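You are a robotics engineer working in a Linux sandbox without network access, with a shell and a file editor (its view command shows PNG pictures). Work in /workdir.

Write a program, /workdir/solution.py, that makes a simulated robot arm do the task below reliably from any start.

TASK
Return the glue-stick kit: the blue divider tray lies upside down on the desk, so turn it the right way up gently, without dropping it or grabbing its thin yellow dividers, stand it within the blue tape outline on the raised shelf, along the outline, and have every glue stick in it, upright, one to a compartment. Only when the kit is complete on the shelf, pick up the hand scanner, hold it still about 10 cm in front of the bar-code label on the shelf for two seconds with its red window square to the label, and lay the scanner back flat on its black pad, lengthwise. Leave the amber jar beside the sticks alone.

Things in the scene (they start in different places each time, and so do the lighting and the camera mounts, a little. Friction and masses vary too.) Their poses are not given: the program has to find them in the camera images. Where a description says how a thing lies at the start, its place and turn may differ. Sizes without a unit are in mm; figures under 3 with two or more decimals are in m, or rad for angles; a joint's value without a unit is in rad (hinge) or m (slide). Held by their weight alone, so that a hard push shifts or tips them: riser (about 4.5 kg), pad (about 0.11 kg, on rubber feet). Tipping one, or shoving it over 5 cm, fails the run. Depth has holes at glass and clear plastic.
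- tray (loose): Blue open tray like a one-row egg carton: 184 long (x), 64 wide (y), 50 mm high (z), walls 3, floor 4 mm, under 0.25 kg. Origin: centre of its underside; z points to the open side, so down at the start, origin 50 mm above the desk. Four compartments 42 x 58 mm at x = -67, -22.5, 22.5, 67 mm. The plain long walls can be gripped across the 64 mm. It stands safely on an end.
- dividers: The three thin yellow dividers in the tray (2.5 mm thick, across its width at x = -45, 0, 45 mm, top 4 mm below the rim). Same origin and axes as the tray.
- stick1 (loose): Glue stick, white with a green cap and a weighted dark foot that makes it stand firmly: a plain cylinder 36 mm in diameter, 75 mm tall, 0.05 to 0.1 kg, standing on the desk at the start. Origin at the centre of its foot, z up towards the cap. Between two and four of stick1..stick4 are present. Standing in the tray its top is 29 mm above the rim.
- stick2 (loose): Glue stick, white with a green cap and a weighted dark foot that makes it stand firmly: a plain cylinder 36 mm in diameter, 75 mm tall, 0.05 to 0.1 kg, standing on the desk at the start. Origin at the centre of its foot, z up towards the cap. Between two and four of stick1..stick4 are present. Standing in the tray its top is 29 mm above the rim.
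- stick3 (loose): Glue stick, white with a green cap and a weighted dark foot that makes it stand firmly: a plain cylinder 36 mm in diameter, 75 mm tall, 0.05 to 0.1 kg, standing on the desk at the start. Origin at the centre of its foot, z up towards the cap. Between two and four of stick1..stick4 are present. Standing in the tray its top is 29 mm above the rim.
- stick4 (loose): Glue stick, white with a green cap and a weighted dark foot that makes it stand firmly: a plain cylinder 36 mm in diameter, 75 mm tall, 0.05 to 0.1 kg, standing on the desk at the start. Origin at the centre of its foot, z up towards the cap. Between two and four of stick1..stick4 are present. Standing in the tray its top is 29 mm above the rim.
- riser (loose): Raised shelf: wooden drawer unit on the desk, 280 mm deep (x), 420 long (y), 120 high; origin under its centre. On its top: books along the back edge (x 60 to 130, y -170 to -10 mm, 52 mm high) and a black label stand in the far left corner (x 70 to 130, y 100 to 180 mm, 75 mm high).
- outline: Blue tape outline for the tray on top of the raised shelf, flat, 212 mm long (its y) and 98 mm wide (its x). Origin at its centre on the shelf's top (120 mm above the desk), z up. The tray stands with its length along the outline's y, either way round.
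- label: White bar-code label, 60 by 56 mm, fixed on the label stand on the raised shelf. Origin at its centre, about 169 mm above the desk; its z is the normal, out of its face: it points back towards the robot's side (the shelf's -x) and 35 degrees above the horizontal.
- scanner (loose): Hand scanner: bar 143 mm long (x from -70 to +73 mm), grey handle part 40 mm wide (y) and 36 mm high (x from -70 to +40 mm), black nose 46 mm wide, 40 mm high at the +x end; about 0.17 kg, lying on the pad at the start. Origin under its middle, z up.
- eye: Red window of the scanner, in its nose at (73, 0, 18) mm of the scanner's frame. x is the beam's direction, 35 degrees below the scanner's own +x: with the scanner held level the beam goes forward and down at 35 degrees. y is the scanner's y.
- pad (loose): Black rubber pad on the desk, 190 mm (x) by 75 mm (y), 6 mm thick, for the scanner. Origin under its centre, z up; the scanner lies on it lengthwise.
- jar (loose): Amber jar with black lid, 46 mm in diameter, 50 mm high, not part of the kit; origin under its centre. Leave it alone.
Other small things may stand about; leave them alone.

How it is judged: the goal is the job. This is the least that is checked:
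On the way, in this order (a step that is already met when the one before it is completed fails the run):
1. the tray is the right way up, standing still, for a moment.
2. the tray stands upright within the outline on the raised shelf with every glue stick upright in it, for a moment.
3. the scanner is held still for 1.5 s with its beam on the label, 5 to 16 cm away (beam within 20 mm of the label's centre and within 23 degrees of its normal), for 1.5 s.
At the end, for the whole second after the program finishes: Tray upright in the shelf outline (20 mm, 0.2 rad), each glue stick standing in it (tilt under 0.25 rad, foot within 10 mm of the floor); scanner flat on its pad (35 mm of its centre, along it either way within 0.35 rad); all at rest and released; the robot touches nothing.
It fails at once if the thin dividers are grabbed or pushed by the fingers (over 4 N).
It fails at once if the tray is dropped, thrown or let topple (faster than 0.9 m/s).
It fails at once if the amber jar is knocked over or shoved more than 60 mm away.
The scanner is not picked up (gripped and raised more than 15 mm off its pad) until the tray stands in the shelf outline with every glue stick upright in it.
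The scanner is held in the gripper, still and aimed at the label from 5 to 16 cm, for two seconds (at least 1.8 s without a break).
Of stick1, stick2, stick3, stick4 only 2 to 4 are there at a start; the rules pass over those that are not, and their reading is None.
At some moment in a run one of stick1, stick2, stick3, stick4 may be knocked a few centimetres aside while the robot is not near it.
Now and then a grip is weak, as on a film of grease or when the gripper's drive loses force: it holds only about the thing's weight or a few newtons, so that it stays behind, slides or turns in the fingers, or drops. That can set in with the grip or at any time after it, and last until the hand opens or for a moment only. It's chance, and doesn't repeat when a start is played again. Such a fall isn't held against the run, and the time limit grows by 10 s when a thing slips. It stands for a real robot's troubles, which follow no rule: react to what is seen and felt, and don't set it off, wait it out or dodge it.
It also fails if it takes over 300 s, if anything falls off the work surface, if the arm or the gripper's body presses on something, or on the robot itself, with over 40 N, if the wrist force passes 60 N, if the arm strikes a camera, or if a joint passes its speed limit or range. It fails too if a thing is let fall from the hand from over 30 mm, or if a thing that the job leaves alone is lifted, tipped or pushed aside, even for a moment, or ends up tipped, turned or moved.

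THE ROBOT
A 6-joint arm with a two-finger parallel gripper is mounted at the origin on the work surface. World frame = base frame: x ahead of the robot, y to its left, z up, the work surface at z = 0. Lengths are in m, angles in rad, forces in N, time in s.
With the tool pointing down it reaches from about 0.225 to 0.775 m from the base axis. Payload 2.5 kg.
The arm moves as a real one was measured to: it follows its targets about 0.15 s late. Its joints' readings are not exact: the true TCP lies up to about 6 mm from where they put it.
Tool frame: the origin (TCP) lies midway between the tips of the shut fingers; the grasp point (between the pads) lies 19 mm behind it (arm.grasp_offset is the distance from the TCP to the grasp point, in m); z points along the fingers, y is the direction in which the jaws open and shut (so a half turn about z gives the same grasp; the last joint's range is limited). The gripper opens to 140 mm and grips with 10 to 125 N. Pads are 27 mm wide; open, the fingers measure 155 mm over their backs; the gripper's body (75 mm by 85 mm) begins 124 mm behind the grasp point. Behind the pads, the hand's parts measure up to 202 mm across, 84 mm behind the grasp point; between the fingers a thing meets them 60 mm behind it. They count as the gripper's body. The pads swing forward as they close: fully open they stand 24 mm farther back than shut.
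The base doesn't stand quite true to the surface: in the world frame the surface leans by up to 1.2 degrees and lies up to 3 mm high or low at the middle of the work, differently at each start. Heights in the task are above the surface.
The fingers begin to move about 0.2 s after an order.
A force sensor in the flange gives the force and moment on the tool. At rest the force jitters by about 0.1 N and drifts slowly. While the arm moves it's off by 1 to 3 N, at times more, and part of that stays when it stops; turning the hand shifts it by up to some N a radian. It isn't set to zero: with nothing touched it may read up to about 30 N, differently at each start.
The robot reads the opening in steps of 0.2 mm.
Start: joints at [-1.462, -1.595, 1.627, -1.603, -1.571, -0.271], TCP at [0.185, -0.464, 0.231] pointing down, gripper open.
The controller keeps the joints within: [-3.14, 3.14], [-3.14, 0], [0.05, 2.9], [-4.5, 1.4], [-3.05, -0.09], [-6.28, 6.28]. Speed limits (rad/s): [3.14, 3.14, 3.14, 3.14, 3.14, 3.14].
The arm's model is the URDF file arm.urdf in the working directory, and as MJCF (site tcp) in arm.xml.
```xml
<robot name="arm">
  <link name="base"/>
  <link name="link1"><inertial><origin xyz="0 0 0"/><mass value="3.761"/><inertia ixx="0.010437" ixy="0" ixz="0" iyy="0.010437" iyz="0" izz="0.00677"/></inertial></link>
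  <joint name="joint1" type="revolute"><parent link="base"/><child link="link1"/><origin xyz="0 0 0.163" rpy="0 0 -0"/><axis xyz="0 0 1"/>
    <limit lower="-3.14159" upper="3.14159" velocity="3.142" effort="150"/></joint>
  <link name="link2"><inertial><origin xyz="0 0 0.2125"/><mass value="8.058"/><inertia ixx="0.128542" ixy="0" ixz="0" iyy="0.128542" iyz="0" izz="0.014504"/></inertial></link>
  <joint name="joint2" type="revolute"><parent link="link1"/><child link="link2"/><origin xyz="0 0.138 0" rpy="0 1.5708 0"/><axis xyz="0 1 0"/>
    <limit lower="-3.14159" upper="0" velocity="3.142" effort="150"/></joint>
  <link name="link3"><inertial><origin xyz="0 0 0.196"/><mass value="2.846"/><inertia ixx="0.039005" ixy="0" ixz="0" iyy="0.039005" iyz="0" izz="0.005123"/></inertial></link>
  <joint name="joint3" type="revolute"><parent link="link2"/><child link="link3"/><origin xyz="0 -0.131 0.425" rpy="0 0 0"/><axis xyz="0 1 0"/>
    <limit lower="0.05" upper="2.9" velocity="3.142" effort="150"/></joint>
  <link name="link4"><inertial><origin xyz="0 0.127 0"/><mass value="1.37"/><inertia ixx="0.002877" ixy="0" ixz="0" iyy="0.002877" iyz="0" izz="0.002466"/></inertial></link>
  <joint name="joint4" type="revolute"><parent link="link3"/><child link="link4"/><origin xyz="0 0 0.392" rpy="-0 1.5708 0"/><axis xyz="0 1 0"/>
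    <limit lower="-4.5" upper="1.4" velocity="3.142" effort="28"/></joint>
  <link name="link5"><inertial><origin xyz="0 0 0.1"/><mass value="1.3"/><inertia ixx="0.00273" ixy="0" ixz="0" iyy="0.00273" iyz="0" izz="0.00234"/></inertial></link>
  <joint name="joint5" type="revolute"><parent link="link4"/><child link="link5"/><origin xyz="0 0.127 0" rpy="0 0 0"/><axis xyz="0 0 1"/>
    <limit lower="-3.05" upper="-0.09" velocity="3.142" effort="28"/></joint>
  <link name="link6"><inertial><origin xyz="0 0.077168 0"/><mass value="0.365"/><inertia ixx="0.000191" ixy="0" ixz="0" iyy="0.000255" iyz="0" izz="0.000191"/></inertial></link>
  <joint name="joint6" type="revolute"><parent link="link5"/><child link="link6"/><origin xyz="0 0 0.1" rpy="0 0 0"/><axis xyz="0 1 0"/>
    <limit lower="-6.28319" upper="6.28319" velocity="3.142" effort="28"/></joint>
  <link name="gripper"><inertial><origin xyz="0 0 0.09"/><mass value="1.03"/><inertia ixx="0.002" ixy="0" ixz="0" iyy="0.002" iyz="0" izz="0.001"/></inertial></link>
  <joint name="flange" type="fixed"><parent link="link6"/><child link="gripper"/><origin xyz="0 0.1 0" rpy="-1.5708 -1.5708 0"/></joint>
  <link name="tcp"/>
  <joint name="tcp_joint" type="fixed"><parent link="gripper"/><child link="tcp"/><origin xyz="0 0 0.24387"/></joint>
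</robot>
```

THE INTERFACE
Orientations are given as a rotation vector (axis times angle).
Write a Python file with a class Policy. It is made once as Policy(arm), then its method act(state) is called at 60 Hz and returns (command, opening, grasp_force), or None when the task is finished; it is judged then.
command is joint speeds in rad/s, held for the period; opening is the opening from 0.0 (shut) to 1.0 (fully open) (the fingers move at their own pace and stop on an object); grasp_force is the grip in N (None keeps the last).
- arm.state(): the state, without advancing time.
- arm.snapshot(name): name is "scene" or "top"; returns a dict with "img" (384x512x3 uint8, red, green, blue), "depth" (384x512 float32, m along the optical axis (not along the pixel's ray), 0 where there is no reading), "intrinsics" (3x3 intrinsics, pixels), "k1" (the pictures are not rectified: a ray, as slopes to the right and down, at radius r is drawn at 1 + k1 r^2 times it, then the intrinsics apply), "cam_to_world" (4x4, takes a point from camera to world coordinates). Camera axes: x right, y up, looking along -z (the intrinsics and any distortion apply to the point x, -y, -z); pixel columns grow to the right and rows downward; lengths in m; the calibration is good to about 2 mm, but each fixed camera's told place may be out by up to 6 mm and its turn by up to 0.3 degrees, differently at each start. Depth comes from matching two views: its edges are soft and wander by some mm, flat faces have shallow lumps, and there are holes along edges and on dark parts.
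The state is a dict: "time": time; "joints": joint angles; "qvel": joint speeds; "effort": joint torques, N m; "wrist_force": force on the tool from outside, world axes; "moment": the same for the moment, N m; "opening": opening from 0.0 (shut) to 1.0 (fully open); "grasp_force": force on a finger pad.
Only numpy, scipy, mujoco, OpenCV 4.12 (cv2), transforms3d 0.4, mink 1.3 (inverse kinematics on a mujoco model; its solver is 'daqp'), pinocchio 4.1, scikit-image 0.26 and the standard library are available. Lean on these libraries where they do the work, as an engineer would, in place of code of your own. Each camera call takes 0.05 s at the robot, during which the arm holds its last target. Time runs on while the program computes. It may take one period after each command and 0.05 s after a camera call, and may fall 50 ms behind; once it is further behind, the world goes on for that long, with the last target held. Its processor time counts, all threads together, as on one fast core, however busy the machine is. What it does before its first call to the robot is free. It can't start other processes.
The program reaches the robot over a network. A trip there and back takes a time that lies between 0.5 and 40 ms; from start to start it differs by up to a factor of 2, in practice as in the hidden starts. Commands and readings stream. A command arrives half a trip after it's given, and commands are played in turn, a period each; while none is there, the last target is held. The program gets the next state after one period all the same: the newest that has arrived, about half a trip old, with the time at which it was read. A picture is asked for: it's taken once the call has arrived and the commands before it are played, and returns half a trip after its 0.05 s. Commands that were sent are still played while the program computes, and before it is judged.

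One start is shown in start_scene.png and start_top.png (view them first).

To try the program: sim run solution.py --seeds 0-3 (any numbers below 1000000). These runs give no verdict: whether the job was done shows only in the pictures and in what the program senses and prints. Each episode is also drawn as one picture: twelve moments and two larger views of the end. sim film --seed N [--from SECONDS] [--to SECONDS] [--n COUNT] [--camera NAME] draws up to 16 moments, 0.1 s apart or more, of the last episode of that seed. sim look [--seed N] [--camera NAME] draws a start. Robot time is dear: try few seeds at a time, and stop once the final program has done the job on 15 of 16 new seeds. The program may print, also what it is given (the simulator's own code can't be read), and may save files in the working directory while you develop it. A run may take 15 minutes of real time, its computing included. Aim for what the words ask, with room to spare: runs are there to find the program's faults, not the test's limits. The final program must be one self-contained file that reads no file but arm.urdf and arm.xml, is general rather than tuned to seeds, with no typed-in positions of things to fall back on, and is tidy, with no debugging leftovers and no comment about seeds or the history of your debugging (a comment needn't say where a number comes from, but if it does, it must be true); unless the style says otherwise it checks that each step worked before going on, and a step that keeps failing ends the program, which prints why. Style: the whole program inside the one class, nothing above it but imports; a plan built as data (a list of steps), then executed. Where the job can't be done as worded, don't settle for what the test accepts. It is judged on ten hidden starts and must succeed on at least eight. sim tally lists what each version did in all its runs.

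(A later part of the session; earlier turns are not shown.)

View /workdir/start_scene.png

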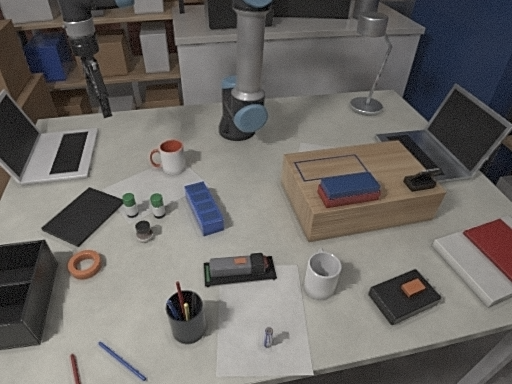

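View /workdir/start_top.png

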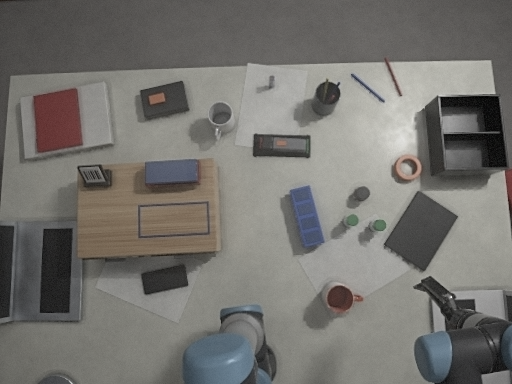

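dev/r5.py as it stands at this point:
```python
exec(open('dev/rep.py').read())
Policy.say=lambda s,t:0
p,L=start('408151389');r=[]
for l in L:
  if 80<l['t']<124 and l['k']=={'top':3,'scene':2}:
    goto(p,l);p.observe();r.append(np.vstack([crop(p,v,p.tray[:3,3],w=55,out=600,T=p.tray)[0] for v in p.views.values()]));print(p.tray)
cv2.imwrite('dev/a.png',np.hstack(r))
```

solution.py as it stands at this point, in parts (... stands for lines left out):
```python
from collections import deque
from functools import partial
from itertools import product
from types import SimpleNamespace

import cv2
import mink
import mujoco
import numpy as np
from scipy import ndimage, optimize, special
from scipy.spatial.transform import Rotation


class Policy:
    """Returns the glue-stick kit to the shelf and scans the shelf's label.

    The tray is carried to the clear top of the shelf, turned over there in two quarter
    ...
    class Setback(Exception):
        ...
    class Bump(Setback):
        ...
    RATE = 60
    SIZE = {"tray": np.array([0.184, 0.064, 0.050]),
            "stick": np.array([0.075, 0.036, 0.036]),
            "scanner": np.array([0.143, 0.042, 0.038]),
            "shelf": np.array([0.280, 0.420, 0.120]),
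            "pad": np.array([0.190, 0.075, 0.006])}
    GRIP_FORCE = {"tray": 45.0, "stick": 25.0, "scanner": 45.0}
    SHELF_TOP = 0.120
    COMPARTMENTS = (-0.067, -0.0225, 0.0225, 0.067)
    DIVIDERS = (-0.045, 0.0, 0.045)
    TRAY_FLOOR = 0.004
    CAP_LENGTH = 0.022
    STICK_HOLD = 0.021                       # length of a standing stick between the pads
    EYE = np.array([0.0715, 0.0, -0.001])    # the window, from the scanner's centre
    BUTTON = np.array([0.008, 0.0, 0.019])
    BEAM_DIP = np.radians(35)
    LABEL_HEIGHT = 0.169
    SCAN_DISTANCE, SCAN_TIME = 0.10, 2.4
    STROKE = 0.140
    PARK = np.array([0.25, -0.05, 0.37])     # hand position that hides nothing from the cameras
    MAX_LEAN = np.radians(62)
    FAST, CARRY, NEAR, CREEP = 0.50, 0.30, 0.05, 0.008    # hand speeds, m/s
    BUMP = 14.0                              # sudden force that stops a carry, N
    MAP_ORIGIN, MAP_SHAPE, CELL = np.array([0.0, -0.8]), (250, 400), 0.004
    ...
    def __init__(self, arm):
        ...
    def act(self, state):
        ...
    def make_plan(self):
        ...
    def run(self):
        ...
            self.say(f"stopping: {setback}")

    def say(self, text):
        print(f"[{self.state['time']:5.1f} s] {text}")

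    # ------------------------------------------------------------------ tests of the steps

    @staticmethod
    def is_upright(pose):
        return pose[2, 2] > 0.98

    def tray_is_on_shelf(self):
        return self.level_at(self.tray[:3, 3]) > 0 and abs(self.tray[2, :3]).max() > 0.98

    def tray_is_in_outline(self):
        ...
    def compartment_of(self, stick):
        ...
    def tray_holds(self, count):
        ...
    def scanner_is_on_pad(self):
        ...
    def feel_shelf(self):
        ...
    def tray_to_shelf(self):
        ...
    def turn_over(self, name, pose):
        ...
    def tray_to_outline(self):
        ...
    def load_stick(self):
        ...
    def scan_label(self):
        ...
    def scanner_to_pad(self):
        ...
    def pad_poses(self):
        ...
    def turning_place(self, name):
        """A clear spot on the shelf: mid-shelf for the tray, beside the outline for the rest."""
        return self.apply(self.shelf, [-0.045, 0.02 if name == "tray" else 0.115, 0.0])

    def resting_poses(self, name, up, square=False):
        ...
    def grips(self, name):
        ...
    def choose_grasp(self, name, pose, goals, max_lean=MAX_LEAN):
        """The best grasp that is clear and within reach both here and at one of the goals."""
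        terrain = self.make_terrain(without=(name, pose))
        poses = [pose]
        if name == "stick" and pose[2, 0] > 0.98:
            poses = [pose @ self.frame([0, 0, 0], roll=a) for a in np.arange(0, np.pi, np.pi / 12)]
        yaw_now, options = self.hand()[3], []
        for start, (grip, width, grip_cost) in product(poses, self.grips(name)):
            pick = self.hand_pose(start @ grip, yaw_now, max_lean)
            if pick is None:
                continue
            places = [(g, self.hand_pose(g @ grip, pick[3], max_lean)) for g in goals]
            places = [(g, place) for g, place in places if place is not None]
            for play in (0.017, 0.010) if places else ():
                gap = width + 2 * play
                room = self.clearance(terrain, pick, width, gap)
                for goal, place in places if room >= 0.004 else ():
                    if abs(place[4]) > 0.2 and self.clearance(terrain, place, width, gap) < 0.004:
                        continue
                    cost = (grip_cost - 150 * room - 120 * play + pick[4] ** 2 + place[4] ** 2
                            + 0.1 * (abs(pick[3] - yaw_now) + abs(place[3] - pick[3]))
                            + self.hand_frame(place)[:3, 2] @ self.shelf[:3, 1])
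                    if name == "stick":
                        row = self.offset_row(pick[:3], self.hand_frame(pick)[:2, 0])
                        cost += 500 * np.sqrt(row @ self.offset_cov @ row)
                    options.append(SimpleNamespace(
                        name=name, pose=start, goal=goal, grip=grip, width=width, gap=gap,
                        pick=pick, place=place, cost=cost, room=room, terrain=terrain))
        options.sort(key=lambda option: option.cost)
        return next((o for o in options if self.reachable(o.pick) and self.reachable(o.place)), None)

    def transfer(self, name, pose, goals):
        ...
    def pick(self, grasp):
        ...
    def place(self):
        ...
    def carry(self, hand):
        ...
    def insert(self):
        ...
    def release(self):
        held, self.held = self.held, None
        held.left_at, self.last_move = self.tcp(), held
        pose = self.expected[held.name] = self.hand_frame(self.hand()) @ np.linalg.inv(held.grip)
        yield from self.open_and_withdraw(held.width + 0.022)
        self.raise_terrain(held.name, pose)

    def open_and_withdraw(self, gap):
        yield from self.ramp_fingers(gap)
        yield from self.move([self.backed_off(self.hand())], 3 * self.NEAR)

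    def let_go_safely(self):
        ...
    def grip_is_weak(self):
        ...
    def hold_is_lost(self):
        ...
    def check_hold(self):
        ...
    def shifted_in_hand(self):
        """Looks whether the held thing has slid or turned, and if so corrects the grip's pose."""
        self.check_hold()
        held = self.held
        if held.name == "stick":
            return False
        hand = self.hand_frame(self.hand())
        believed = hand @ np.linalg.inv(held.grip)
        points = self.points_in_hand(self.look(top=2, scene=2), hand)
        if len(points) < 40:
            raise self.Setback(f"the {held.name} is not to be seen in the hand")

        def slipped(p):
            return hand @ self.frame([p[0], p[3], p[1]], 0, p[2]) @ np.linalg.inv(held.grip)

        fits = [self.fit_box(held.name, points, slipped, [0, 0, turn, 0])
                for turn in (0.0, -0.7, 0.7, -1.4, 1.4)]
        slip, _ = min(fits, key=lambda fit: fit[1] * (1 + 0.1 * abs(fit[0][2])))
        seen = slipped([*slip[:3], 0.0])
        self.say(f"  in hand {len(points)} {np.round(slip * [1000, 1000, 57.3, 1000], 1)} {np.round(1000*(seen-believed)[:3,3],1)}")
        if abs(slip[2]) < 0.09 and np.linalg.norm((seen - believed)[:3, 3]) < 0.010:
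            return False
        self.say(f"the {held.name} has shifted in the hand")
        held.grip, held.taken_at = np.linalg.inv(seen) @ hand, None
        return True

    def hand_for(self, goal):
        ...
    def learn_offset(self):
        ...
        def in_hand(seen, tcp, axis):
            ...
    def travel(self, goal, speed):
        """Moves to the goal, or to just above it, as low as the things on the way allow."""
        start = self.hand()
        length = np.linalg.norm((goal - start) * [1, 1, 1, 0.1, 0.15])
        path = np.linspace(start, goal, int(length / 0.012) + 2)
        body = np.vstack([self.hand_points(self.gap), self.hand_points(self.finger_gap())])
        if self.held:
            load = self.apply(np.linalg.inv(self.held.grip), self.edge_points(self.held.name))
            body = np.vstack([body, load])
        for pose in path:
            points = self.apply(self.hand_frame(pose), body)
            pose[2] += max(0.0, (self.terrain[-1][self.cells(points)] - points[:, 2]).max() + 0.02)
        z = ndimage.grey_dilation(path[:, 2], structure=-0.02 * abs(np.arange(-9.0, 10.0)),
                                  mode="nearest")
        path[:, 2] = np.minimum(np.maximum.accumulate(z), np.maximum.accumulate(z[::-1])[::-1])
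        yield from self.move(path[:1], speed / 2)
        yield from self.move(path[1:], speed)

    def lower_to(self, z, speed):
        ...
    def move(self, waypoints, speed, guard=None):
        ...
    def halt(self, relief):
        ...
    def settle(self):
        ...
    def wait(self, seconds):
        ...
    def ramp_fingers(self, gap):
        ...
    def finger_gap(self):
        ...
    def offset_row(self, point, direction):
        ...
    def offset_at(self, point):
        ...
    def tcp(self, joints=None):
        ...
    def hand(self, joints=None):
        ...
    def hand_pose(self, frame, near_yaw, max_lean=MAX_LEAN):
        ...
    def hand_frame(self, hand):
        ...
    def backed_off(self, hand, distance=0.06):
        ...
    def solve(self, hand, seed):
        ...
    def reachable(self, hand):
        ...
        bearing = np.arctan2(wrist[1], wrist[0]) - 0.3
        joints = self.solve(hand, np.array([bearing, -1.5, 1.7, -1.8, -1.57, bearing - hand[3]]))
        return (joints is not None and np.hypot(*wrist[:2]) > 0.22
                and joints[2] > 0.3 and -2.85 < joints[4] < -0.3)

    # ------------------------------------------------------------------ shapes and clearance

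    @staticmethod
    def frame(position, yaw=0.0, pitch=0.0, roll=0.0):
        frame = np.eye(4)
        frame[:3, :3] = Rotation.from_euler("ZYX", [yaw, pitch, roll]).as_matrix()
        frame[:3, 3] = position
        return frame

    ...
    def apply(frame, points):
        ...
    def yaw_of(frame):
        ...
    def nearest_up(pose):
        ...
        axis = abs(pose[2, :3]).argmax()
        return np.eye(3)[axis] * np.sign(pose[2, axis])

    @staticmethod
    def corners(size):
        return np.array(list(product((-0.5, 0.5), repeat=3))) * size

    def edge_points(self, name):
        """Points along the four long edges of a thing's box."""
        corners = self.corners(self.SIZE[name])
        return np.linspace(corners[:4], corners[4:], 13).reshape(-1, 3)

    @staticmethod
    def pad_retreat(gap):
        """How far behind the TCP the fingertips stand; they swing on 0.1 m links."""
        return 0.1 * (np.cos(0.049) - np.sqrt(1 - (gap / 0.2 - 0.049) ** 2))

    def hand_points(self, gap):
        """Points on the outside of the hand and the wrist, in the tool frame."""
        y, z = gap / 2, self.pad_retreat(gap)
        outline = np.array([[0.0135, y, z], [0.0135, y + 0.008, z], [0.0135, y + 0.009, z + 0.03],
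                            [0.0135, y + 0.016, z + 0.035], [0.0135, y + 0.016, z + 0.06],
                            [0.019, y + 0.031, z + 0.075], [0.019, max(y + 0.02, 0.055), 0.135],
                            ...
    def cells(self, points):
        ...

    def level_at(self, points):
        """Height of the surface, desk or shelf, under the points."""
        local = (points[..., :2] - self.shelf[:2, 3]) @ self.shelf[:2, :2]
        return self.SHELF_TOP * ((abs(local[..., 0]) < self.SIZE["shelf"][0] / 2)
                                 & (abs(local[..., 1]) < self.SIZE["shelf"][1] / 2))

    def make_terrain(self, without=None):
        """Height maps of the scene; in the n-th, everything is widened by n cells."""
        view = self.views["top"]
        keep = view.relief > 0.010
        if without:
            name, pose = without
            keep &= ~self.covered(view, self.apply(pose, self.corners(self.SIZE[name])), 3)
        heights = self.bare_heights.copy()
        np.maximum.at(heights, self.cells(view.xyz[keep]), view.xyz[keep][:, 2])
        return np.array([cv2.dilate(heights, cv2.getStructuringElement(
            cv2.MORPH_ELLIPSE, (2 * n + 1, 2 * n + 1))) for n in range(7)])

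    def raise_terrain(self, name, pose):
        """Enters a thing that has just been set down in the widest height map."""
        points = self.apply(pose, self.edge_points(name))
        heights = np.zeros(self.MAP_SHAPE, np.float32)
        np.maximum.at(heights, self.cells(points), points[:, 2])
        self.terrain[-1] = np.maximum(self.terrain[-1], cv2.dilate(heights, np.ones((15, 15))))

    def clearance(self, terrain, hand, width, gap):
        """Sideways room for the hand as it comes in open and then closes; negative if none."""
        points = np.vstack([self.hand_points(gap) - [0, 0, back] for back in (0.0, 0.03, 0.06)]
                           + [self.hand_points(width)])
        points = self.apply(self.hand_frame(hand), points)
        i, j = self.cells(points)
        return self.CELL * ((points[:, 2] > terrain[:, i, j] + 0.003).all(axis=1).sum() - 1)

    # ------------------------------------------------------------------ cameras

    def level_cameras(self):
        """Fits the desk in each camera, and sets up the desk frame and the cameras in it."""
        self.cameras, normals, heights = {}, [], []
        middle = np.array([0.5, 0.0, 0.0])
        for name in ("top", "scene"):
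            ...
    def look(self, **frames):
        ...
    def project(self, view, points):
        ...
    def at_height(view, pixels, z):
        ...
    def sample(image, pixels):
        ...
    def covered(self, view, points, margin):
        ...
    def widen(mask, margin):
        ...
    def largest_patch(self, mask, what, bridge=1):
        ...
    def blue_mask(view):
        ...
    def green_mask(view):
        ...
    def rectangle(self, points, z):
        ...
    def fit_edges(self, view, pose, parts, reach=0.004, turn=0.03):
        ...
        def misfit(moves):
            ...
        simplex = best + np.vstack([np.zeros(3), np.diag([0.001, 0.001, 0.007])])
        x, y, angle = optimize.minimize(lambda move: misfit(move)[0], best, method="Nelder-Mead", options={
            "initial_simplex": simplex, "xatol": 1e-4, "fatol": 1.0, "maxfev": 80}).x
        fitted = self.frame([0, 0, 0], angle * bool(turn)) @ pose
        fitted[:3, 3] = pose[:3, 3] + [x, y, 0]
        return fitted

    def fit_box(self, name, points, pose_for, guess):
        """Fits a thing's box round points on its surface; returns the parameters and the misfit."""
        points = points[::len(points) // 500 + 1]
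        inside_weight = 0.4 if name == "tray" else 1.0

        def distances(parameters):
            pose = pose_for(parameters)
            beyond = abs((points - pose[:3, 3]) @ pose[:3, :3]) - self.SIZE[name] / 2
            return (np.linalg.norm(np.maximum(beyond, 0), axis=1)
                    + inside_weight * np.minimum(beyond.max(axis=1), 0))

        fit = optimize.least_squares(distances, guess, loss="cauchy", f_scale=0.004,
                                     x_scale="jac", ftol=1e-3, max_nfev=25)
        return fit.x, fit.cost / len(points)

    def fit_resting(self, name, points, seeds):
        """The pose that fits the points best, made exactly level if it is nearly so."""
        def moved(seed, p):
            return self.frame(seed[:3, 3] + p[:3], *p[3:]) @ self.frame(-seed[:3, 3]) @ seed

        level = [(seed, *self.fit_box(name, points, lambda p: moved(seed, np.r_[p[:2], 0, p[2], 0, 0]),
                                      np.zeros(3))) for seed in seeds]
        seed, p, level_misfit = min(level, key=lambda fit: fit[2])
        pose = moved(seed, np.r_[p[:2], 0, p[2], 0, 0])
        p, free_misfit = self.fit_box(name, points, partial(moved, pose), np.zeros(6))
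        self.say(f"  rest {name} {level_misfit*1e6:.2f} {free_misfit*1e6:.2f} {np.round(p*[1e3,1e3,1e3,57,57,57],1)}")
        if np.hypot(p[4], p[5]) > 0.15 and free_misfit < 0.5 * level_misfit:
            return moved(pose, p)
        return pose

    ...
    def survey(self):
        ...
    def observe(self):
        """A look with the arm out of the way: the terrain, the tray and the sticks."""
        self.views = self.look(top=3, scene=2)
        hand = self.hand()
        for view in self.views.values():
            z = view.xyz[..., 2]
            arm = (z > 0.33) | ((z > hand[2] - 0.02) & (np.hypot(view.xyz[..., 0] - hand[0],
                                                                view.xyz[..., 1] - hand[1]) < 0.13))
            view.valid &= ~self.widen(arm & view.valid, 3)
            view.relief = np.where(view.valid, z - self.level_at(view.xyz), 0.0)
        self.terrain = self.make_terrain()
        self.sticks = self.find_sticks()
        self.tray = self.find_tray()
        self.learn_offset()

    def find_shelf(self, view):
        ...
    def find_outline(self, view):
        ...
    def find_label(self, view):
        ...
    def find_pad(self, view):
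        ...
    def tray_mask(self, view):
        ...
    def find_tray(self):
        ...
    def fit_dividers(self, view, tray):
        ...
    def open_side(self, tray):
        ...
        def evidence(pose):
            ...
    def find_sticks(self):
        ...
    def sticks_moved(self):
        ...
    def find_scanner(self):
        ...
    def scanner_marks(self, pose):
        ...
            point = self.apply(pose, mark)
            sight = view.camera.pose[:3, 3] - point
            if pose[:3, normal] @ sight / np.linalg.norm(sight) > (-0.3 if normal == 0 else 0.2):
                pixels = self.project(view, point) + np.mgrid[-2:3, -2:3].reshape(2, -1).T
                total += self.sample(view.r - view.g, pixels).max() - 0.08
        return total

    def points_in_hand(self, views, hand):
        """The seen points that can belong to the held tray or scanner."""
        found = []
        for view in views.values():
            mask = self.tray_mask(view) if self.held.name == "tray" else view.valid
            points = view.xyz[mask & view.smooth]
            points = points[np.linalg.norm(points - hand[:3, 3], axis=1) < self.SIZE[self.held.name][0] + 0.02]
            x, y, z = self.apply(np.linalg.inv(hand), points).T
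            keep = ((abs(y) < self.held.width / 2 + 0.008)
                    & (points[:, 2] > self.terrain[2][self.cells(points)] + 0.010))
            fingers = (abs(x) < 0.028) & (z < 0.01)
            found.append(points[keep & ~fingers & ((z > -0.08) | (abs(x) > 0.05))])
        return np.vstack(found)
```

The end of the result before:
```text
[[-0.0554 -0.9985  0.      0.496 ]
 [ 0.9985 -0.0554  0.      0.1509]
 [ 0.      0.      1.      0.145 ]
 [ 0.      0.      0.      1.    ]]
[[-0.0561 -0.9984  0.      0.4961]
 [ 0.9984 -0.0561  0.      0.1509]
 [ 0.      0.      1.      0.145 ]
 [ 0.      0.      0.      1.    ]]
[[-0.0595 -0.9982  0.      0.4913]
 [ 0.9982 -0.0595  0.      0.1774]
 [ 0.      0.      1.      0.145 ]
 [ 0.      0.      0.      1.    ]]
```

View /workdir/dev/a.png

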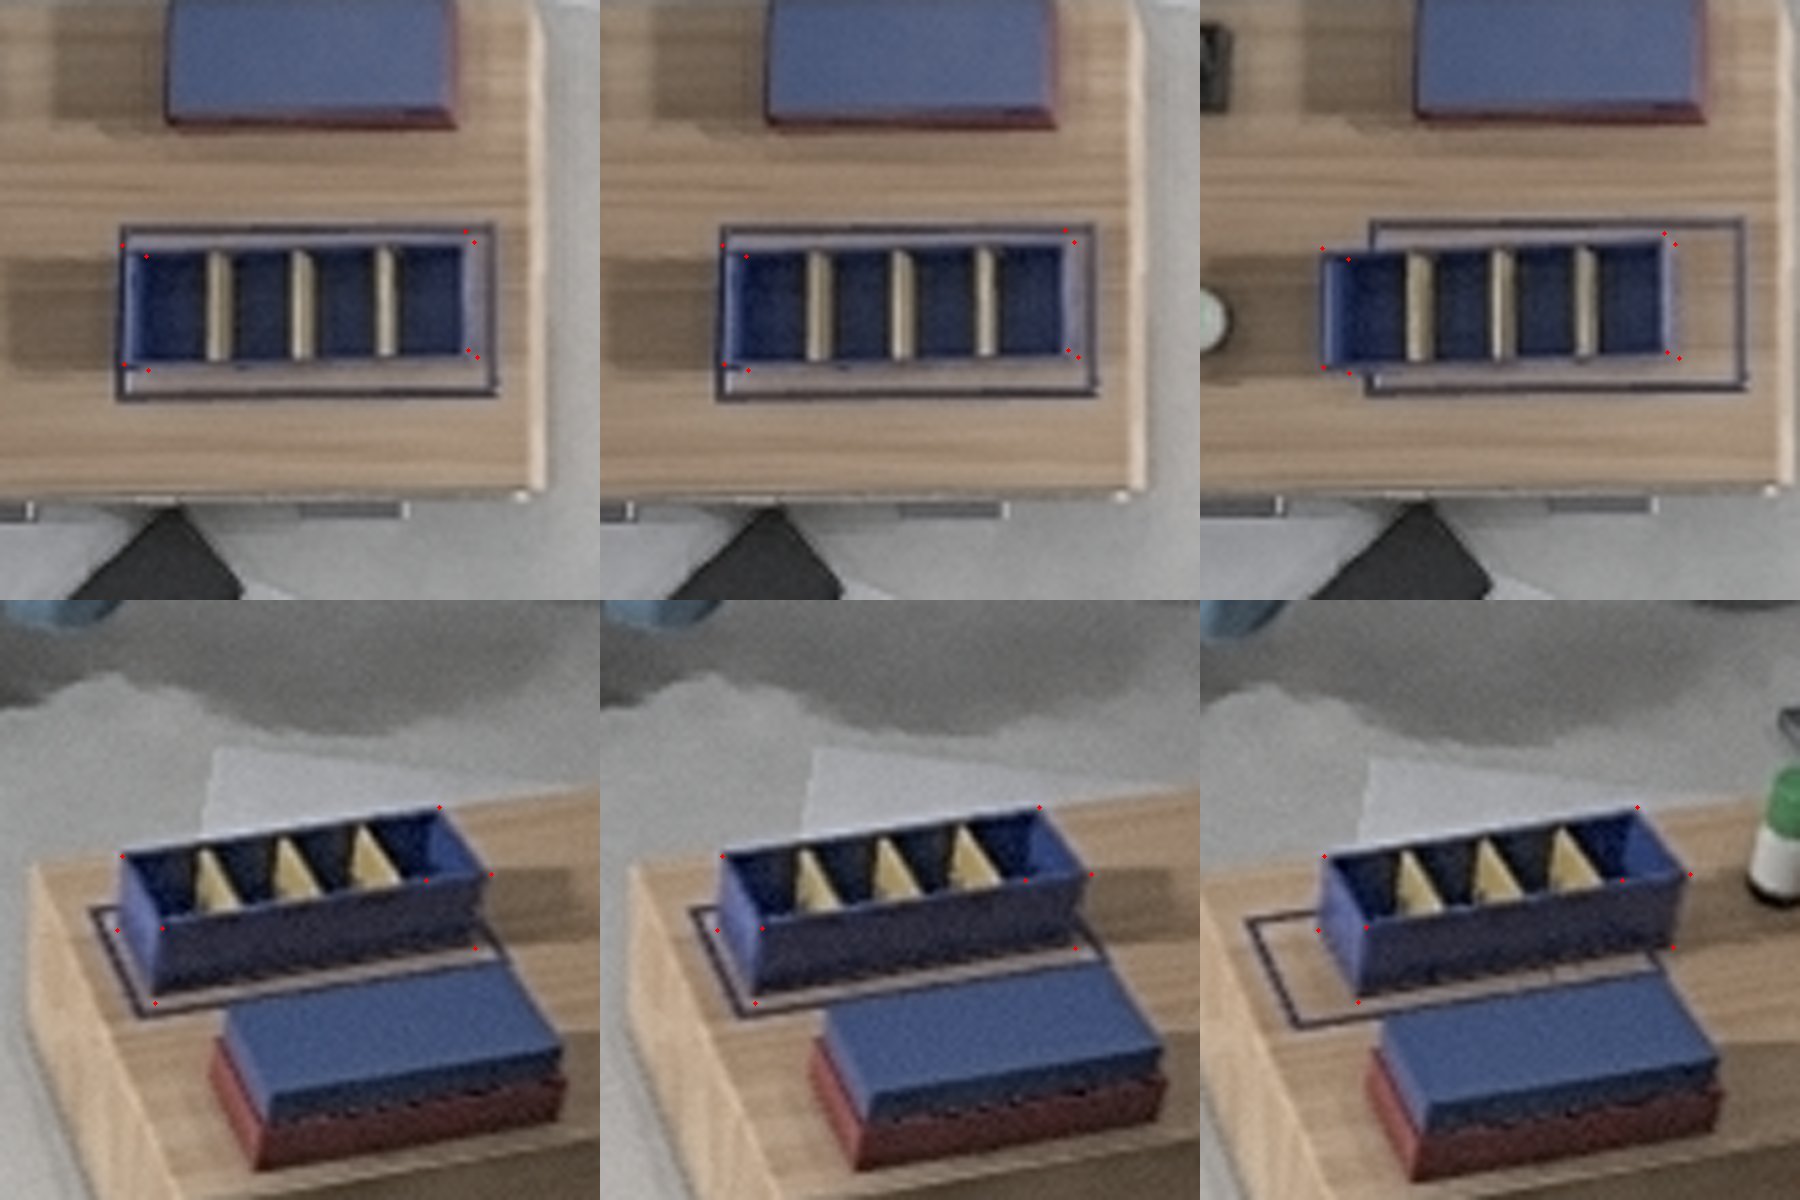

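```bash
cd /workdir; sim film --seed 3 --from 98.2 --to 103.1 --n 2; python3 -c "
import cv2,glob
f=sorted(glob.glob('pics/part_*_3.png'))[-1];im=cv2.imread(f);print(f,im.shape)
h,w=im.shape[:2];w//=2
cv2.imwrite('dev/a.png',np.hstack([cv2.resize(im[int(h*.2):int(h*.6),k*w+int(w*.48):k*w+int(w*.78)],(900,900),interpolation=cv2.INTER_CUBIC) for k in(0,1)]) if (np:=__import__('numpy')) else 0)"
```

View /workdir/dev/a.png

```text
picture: /workdir/pics/part_3_3.png
pics/part_3_3.png (450, 1200, 3)
```

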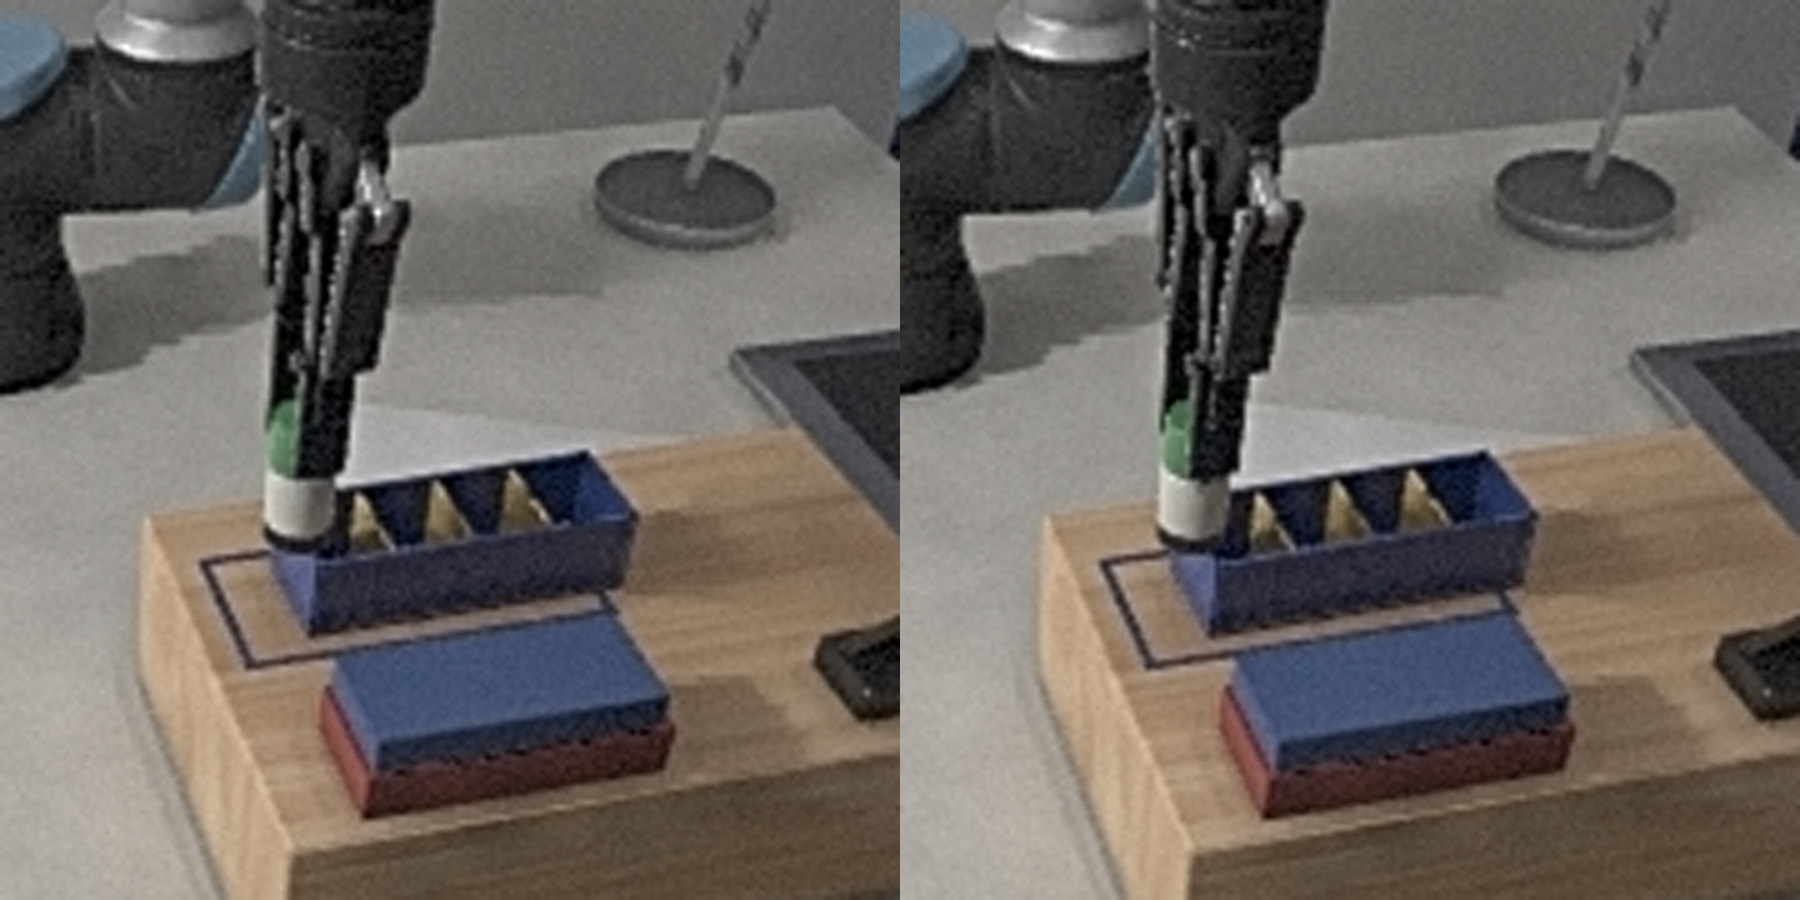

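```bash
cd /workdir; cat > dev/ed.py <<'E'
s=open('/workdir/solution.py').read()
def rep(a,b):
    global s
    assert s.count(a)==1,(s.count(a),a)
    s=s.replace(a,b)
def between(a,b,new):
    global s
    i=s.index(a);j=s.index(b,i) if b else len(s);s=s[:i]+new+s[j:]
def save(): open('/workdir/solution.py','w').write(s)
E
python3 - <<'E'
exec(open('dev/ed.py').read())
between("    def make_terrain","    def clearance",'''    def make_terrain(self, without=None):
        """Height maps of the scene; in the n-th, everything is widened by n cells.

        Depth blurs thin walls and small tops away, so known things are entered by their shape.
        """
        view = self.views["top"]
        keep = view.relief > 0.010
        heights = self.bare_heights.copy()
        for name, pose in [("tray", self.tray), *(("stick", stick) for stick in self.sticks)]:
            if without is None or pose is not without[1]:
                np.maximum(heights, self.heights_of(name, pose), out=heights)
        if without:
            name, pose = without
            keep &= ~self.covered(view, self.apply(pose, self.corners(self.SIZE[name])), 3)
        np.maximum.at(heights, self.cells(view.xyz[keep]), view.xyz[keep][:, 2])
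        return self.widened(heights)

    def heights_of(self, name, pose):
        """Height map of a single thing."""
        points = self.apply(pose, self.edge_points(name))
        outline = cv2.convexHull(np.transpose(self.cells(points)[::-1]).astype(np.int32, order="C"))
        return cv2.fillConvexPoly(np.zeros(self.MAP_SHAPE, np.float32), outline, points[:, 2].max())

    @staticmethod
    def widened(heights):
        return np.array([cv2.dilate(heights, cv2.getStructuringElement(
            cv2.MORPH_ELLIPSE, (2 * n + 1, 2 * n + 1))) for n in range(7)])

''')
rep("        self.raise_terrain(held.name, pose)\n","")
rep("""        yield from self.open_and_withdraw(held.width + 0.022)
""","""        self.terrain = np.maximum(self.terrain, self.widened(self.heights_of(held.name, pose)))
        yield from self.open_and_withdraw(held.width + 0.022)
""")
rep("""        self.terrain = self.make_terrain()
        self.sticks = self.find_sticks()
        self.tray = self.find_tray()
""","""        self.sticks = self.find_sticks()
        self.tray = self.find_tray()
        self.terrain = self.make_terrain()
""")
between("    def edge_points","    @staticmethod\n    def pad_retreat",'''    def edge_points(self, name):
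        """Points along a box's four long edges, or along lines down a stick's side."""
        size = self.SIZE[name]
        if name == "stick":
            angles = np.linspace(0, 2 * np.pi, 12, endpoint=False)
            ends = np.c_[np.ones(12), np.cos(angles), np.sin(angles)] * size / 2
        else:
            ends = self.corners(size)[4:]
        return np.linspace(ends, ends * [-1, 1, 1], 13).reshape(-1, 3)

''')
rep("""        yield from self.move([self.backed_off(self.hand())], 3 * self.NEAR)
""","""        clear = self.backed_off(self.hand(), 0.05)
        yield from self.move([clear, np.r_[clear[:2], clear[2] + 0.03, clear[3], 0.0]], self.CARRY)
""")
rep("self.reachable(o.pick) and self.reachable(o.place)), None)","""all(
            self.reachable(self.backed_off(hand, back))
            for hand in (o.pick, o.place) for back in (0.0, 0.07))), None)""")
rep('[-0.045, 0.02 if name == "tray" else 0.115, 0.0]','[-0.055, -0.02 if name == "tray" else 0.11, 0.0]')
rep(".max() + 0.02)",".max() + 0.022)")
# in-hand
between("    def fit_box","    def fit_resting",'''    def fit_box(self, name, points, pose_for, guess, borders=()):
        """Fits a thing's box to points on it; returns the parameters and the misfit.

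        Each border is (view, pixels that have to lie within the box's outline in that view).
        """
        points = points[::len(points) // 400 + 1]
        corners = self.corners(self.SIZE[name])
        inside_weight = self.IW if name == "tray" else 1.0

        def distances(parameters):
            pose = pose_for(parameters)
            beyond = abs((points - pose[:3, 3]) @ pose[:3, :3]) - self.SIZE[name] / 2
            parts = [np.linalg.norm(np.maximum(beyond, 0), axis=1)
                     + inside_weight * np.minimum(beyond.max(axis=1), 0)]
            for view, pixels in borders:
                sides = ConvexHull(self.project(view, self.apply(pose, corners))).equations
                outside = (pixels @ sides[:, :2].T + sides[:, 2]).max(axis=1)
                parts.append(self.BW * np.maximum(outside - self.BM, 0))
            return np.concatenate(parts)

        fit = optimize.least_squares(distances, guess, loss="cauchy", f_scale=0.004,
                                     x_scale="jac", ftol=1e-3, max_nfev=25)
        return fit.x, fit.cost / len(points)

''')
rep("    RATE = 60\n","    RATE = 60\n    IW,BW,BM=.15,.003,.5\n")
rep("from scipy.spatial.transform","from scipy.spatial import ConvexHull\nfrom scipy.spatial.transform")
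between("    def points_in_hand",None,'''    def seen_in_hand(self, hand):
        """The points that can belong to the held tray or scanner, and the tray's borders."""
        name, points, borders = self.held.name, [], []
        for view in self.look(top=2, scene=2).values():
            coloured = self.tray_mask(view) if name == "tray" else view.valid
            mask = coloured & view.smooth
            near = view.xyz[mask]
            x, y, z = self.apply(np.linalg.inv(hand), near).T
            on_hand = ((abs(x) < 0.028) & (z < 0.01)) | ((abs(x) < 0.05) & (z < -0.08))
            mask[mask] = (~on_hand & (abs(y) < self.held.width / 2 + 0.008)
                          & (np.hypot(x, z) < self.SIZE[name][0])
                          & (near[:, 2] > self.terrain[2][self.cells(near)] + 0.010))
            mask = ndimage.binary_opening(mask, np.ones((2, 2)))
            points.append(view.xyz[mask])
            if name == "tray":
                patch = coloured & self.widen(mask, 4)
                borders.append((view, np.argwhere(patch & self.widen(~patch, 1))[:, ::-1]))
        return np.vstack(points), borders
''')
rep("points = self.points_in_hand(self.look(top=2, scene=2), hand)","points, borders = self.seen_in_hand(hand)")
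rep("[0, 0, turn, 0])","[0, 0, turn, 0], borders)")
save()
E
cat > dev/r6.py <<'E'
exec(open('dev/rep.py').read())
import re
out=[]
Policy.say=lambda s,t:out.append(t)
R=[start(i) for i in sys.argv[1:]]
for par in [(.4,0,0),(.15,.003,.5),(.05,.003,.5),(.15,.005,0),(.3,.005,0),(.3,.005,1)]:
  Policy.IW,Policy.BW,Policy.BM=par;rows=[];t=time.process_time()
  for p,L in R:
    g=None
    for l in L[2:]:
      if l['t']>125:break
      goto(p,l)
      if l['k']=={'top':3,'scene':2}: p.observe();g=None;last=p.tray
      elif p.held:
        if g is None: g=p.held.grip
        p.held.grip=g;p.terrain=p.make_terrain(('tray',last));out.clear();p.shifted_in_hand()
        v=[float(x) for x in re.findall(r'-?\d+\.?\d*',out[0])];rows.append([l['t'],v[3],np.linalg.norm(v[5:8])])
  rows=np.array(rows);print(par,time.process_time()-t,'\n',rows[:,1].round(1),'\n',rows[:,2].round(1))
print(rows[:,0].round())
E
OMP_NUM_THREADS=1 python3 dev/r6.py 72150851 72547270 408301871 408151389
```

```text
(0.4, 0, 0) 9.184198113 
 [-0.3  0.3 -0.3 -2.1  2.7 -1.8  2.9  0.3 -0.4  0.4  0.7 -1.6  2.2  0.7  0.8  0.3  2.1  0.4 -6.7  0.1  0.3  2.7  1.1 -6.6 -0.8  3.1] 
 [ 1.4  0.8  3.5  3.9  4.2  5.5  4.3  1.   3.1  3.6  4.1  0.4  1.6  7.3  5.8  1.7  1.8  5.1 10.8  0.6  1.   9.7  3.9  0.8  8.6  7.1]
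(0.15, 0.003, 0.5) 7.585302085 
 [ 0.6 -0.5 -0.6 -0.4  0.6 -0.9 -3.9  0.4  0.6 -0.8  1.6 -2.2  2.1 -0.  -1.1 -0.6  2.2  0.6 -1.7  0.2 -1.9 -1.7  0.2 -0.7  2.2  2.6] 
 [0.5 3.4 4.8 5.5 5.2 6.2 4.7 2.3 3.8 4.3 3.  2.3 1.1 4.  2.4 3.  1.5 3.3 5.6 3.2 5.3 1.3 3.3 5.4 1.6 5.5]
(0.05, 0.003, 0.5) 8.454904471999999 
 [  0.9  -0.7  -1.5   1.8  -1.1  -0.3  -0.1   0.5  -0.   -2.7   2.9 -14.8   2.1  -0.1  -1.2  -2.5   0.6   0.6  -1.7  -0.4  -1.9  -1.6  -0.1   0.4   1.2  -0.4] 
 [ 0.1  4.1  5.9  5.7  4.7  7.1  7.4  3.2  5.1  5.5  2.2 19.1  1.3  4.1  2.9  5.2  3.8  3.4  5.8  4.3  5.6  0.9  3.3  2.2  1.8  4. ]
(0.15, 0.005, 0) 8.739492143 
 [ 0.6  1.1 -0.6 -0.5 -3.4 -1.  -3.5  0.4  1.8 -1.6  2.  -2.3  2.1  0.2  0.9 -0.7  1.9  0.8  1.4  1.8  0.4 -0.5 -0.3 -1.2 -0.8  2.6] 
 [0.5 3.5 4.8 4.1 2.8 5.6 4.8 3.5 5.4 4.5 3.4 3.7 1.6 2.  2.3 3.3 2.8 2.1 4.2 3.7 4.9 0.8 4.1 2.7 2.9 6. ]
(0.3, 0.005, 0) 8.948229388999998 
 [ 0.1  0.8 -0.7 -1.8  2.3 -1.9  2.9  0.4  1.8 -0.9  1.1 -1.9  2.1  0.7  2.7  0.   2.   0.6  1.8  1.9  1.7  3.6  0.5 -1.  -0.9  2.5] 
 [1.  2.7 4.4 3.3 3.1 4.9 4.  2.2 4.5 5.  4.3 1.4 1.5 3.3 2.9 2.2 1.7 1.5 3.4 3.2 2.9 6.9 4.6 4.3 4.7 6.5]
(0.3, 0.005, 1) 8.283299126000003 
 [ 0.1 -0.1 -0.6 -1.8  2.4 -1.9  2.6  0.3  0.7 -0.1  0.9 -1.8  2.2  0.5  1.6  0.1  2.2  0.5 -2.3  0.7  0.3  3.   0.8 -6.6  4.1  3.1] 
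 [1.  1.6 4.1 4.4 4.1 5.5 4.6 1.3 2.7 4.2 3.5 0.9 1.4 4.6 4.4 2.  1.5 4.  5.2 1.  1.3 9.2 3.8 0.5 1.6 6.7]
[ 17.  31.  46.  61.  75.  89. 102.  18.  32.  47.  62.  15.  18.  29.  32.  15.  17.  28.  31.  32.  34.  45.  49.  60.  71.  75.]
```

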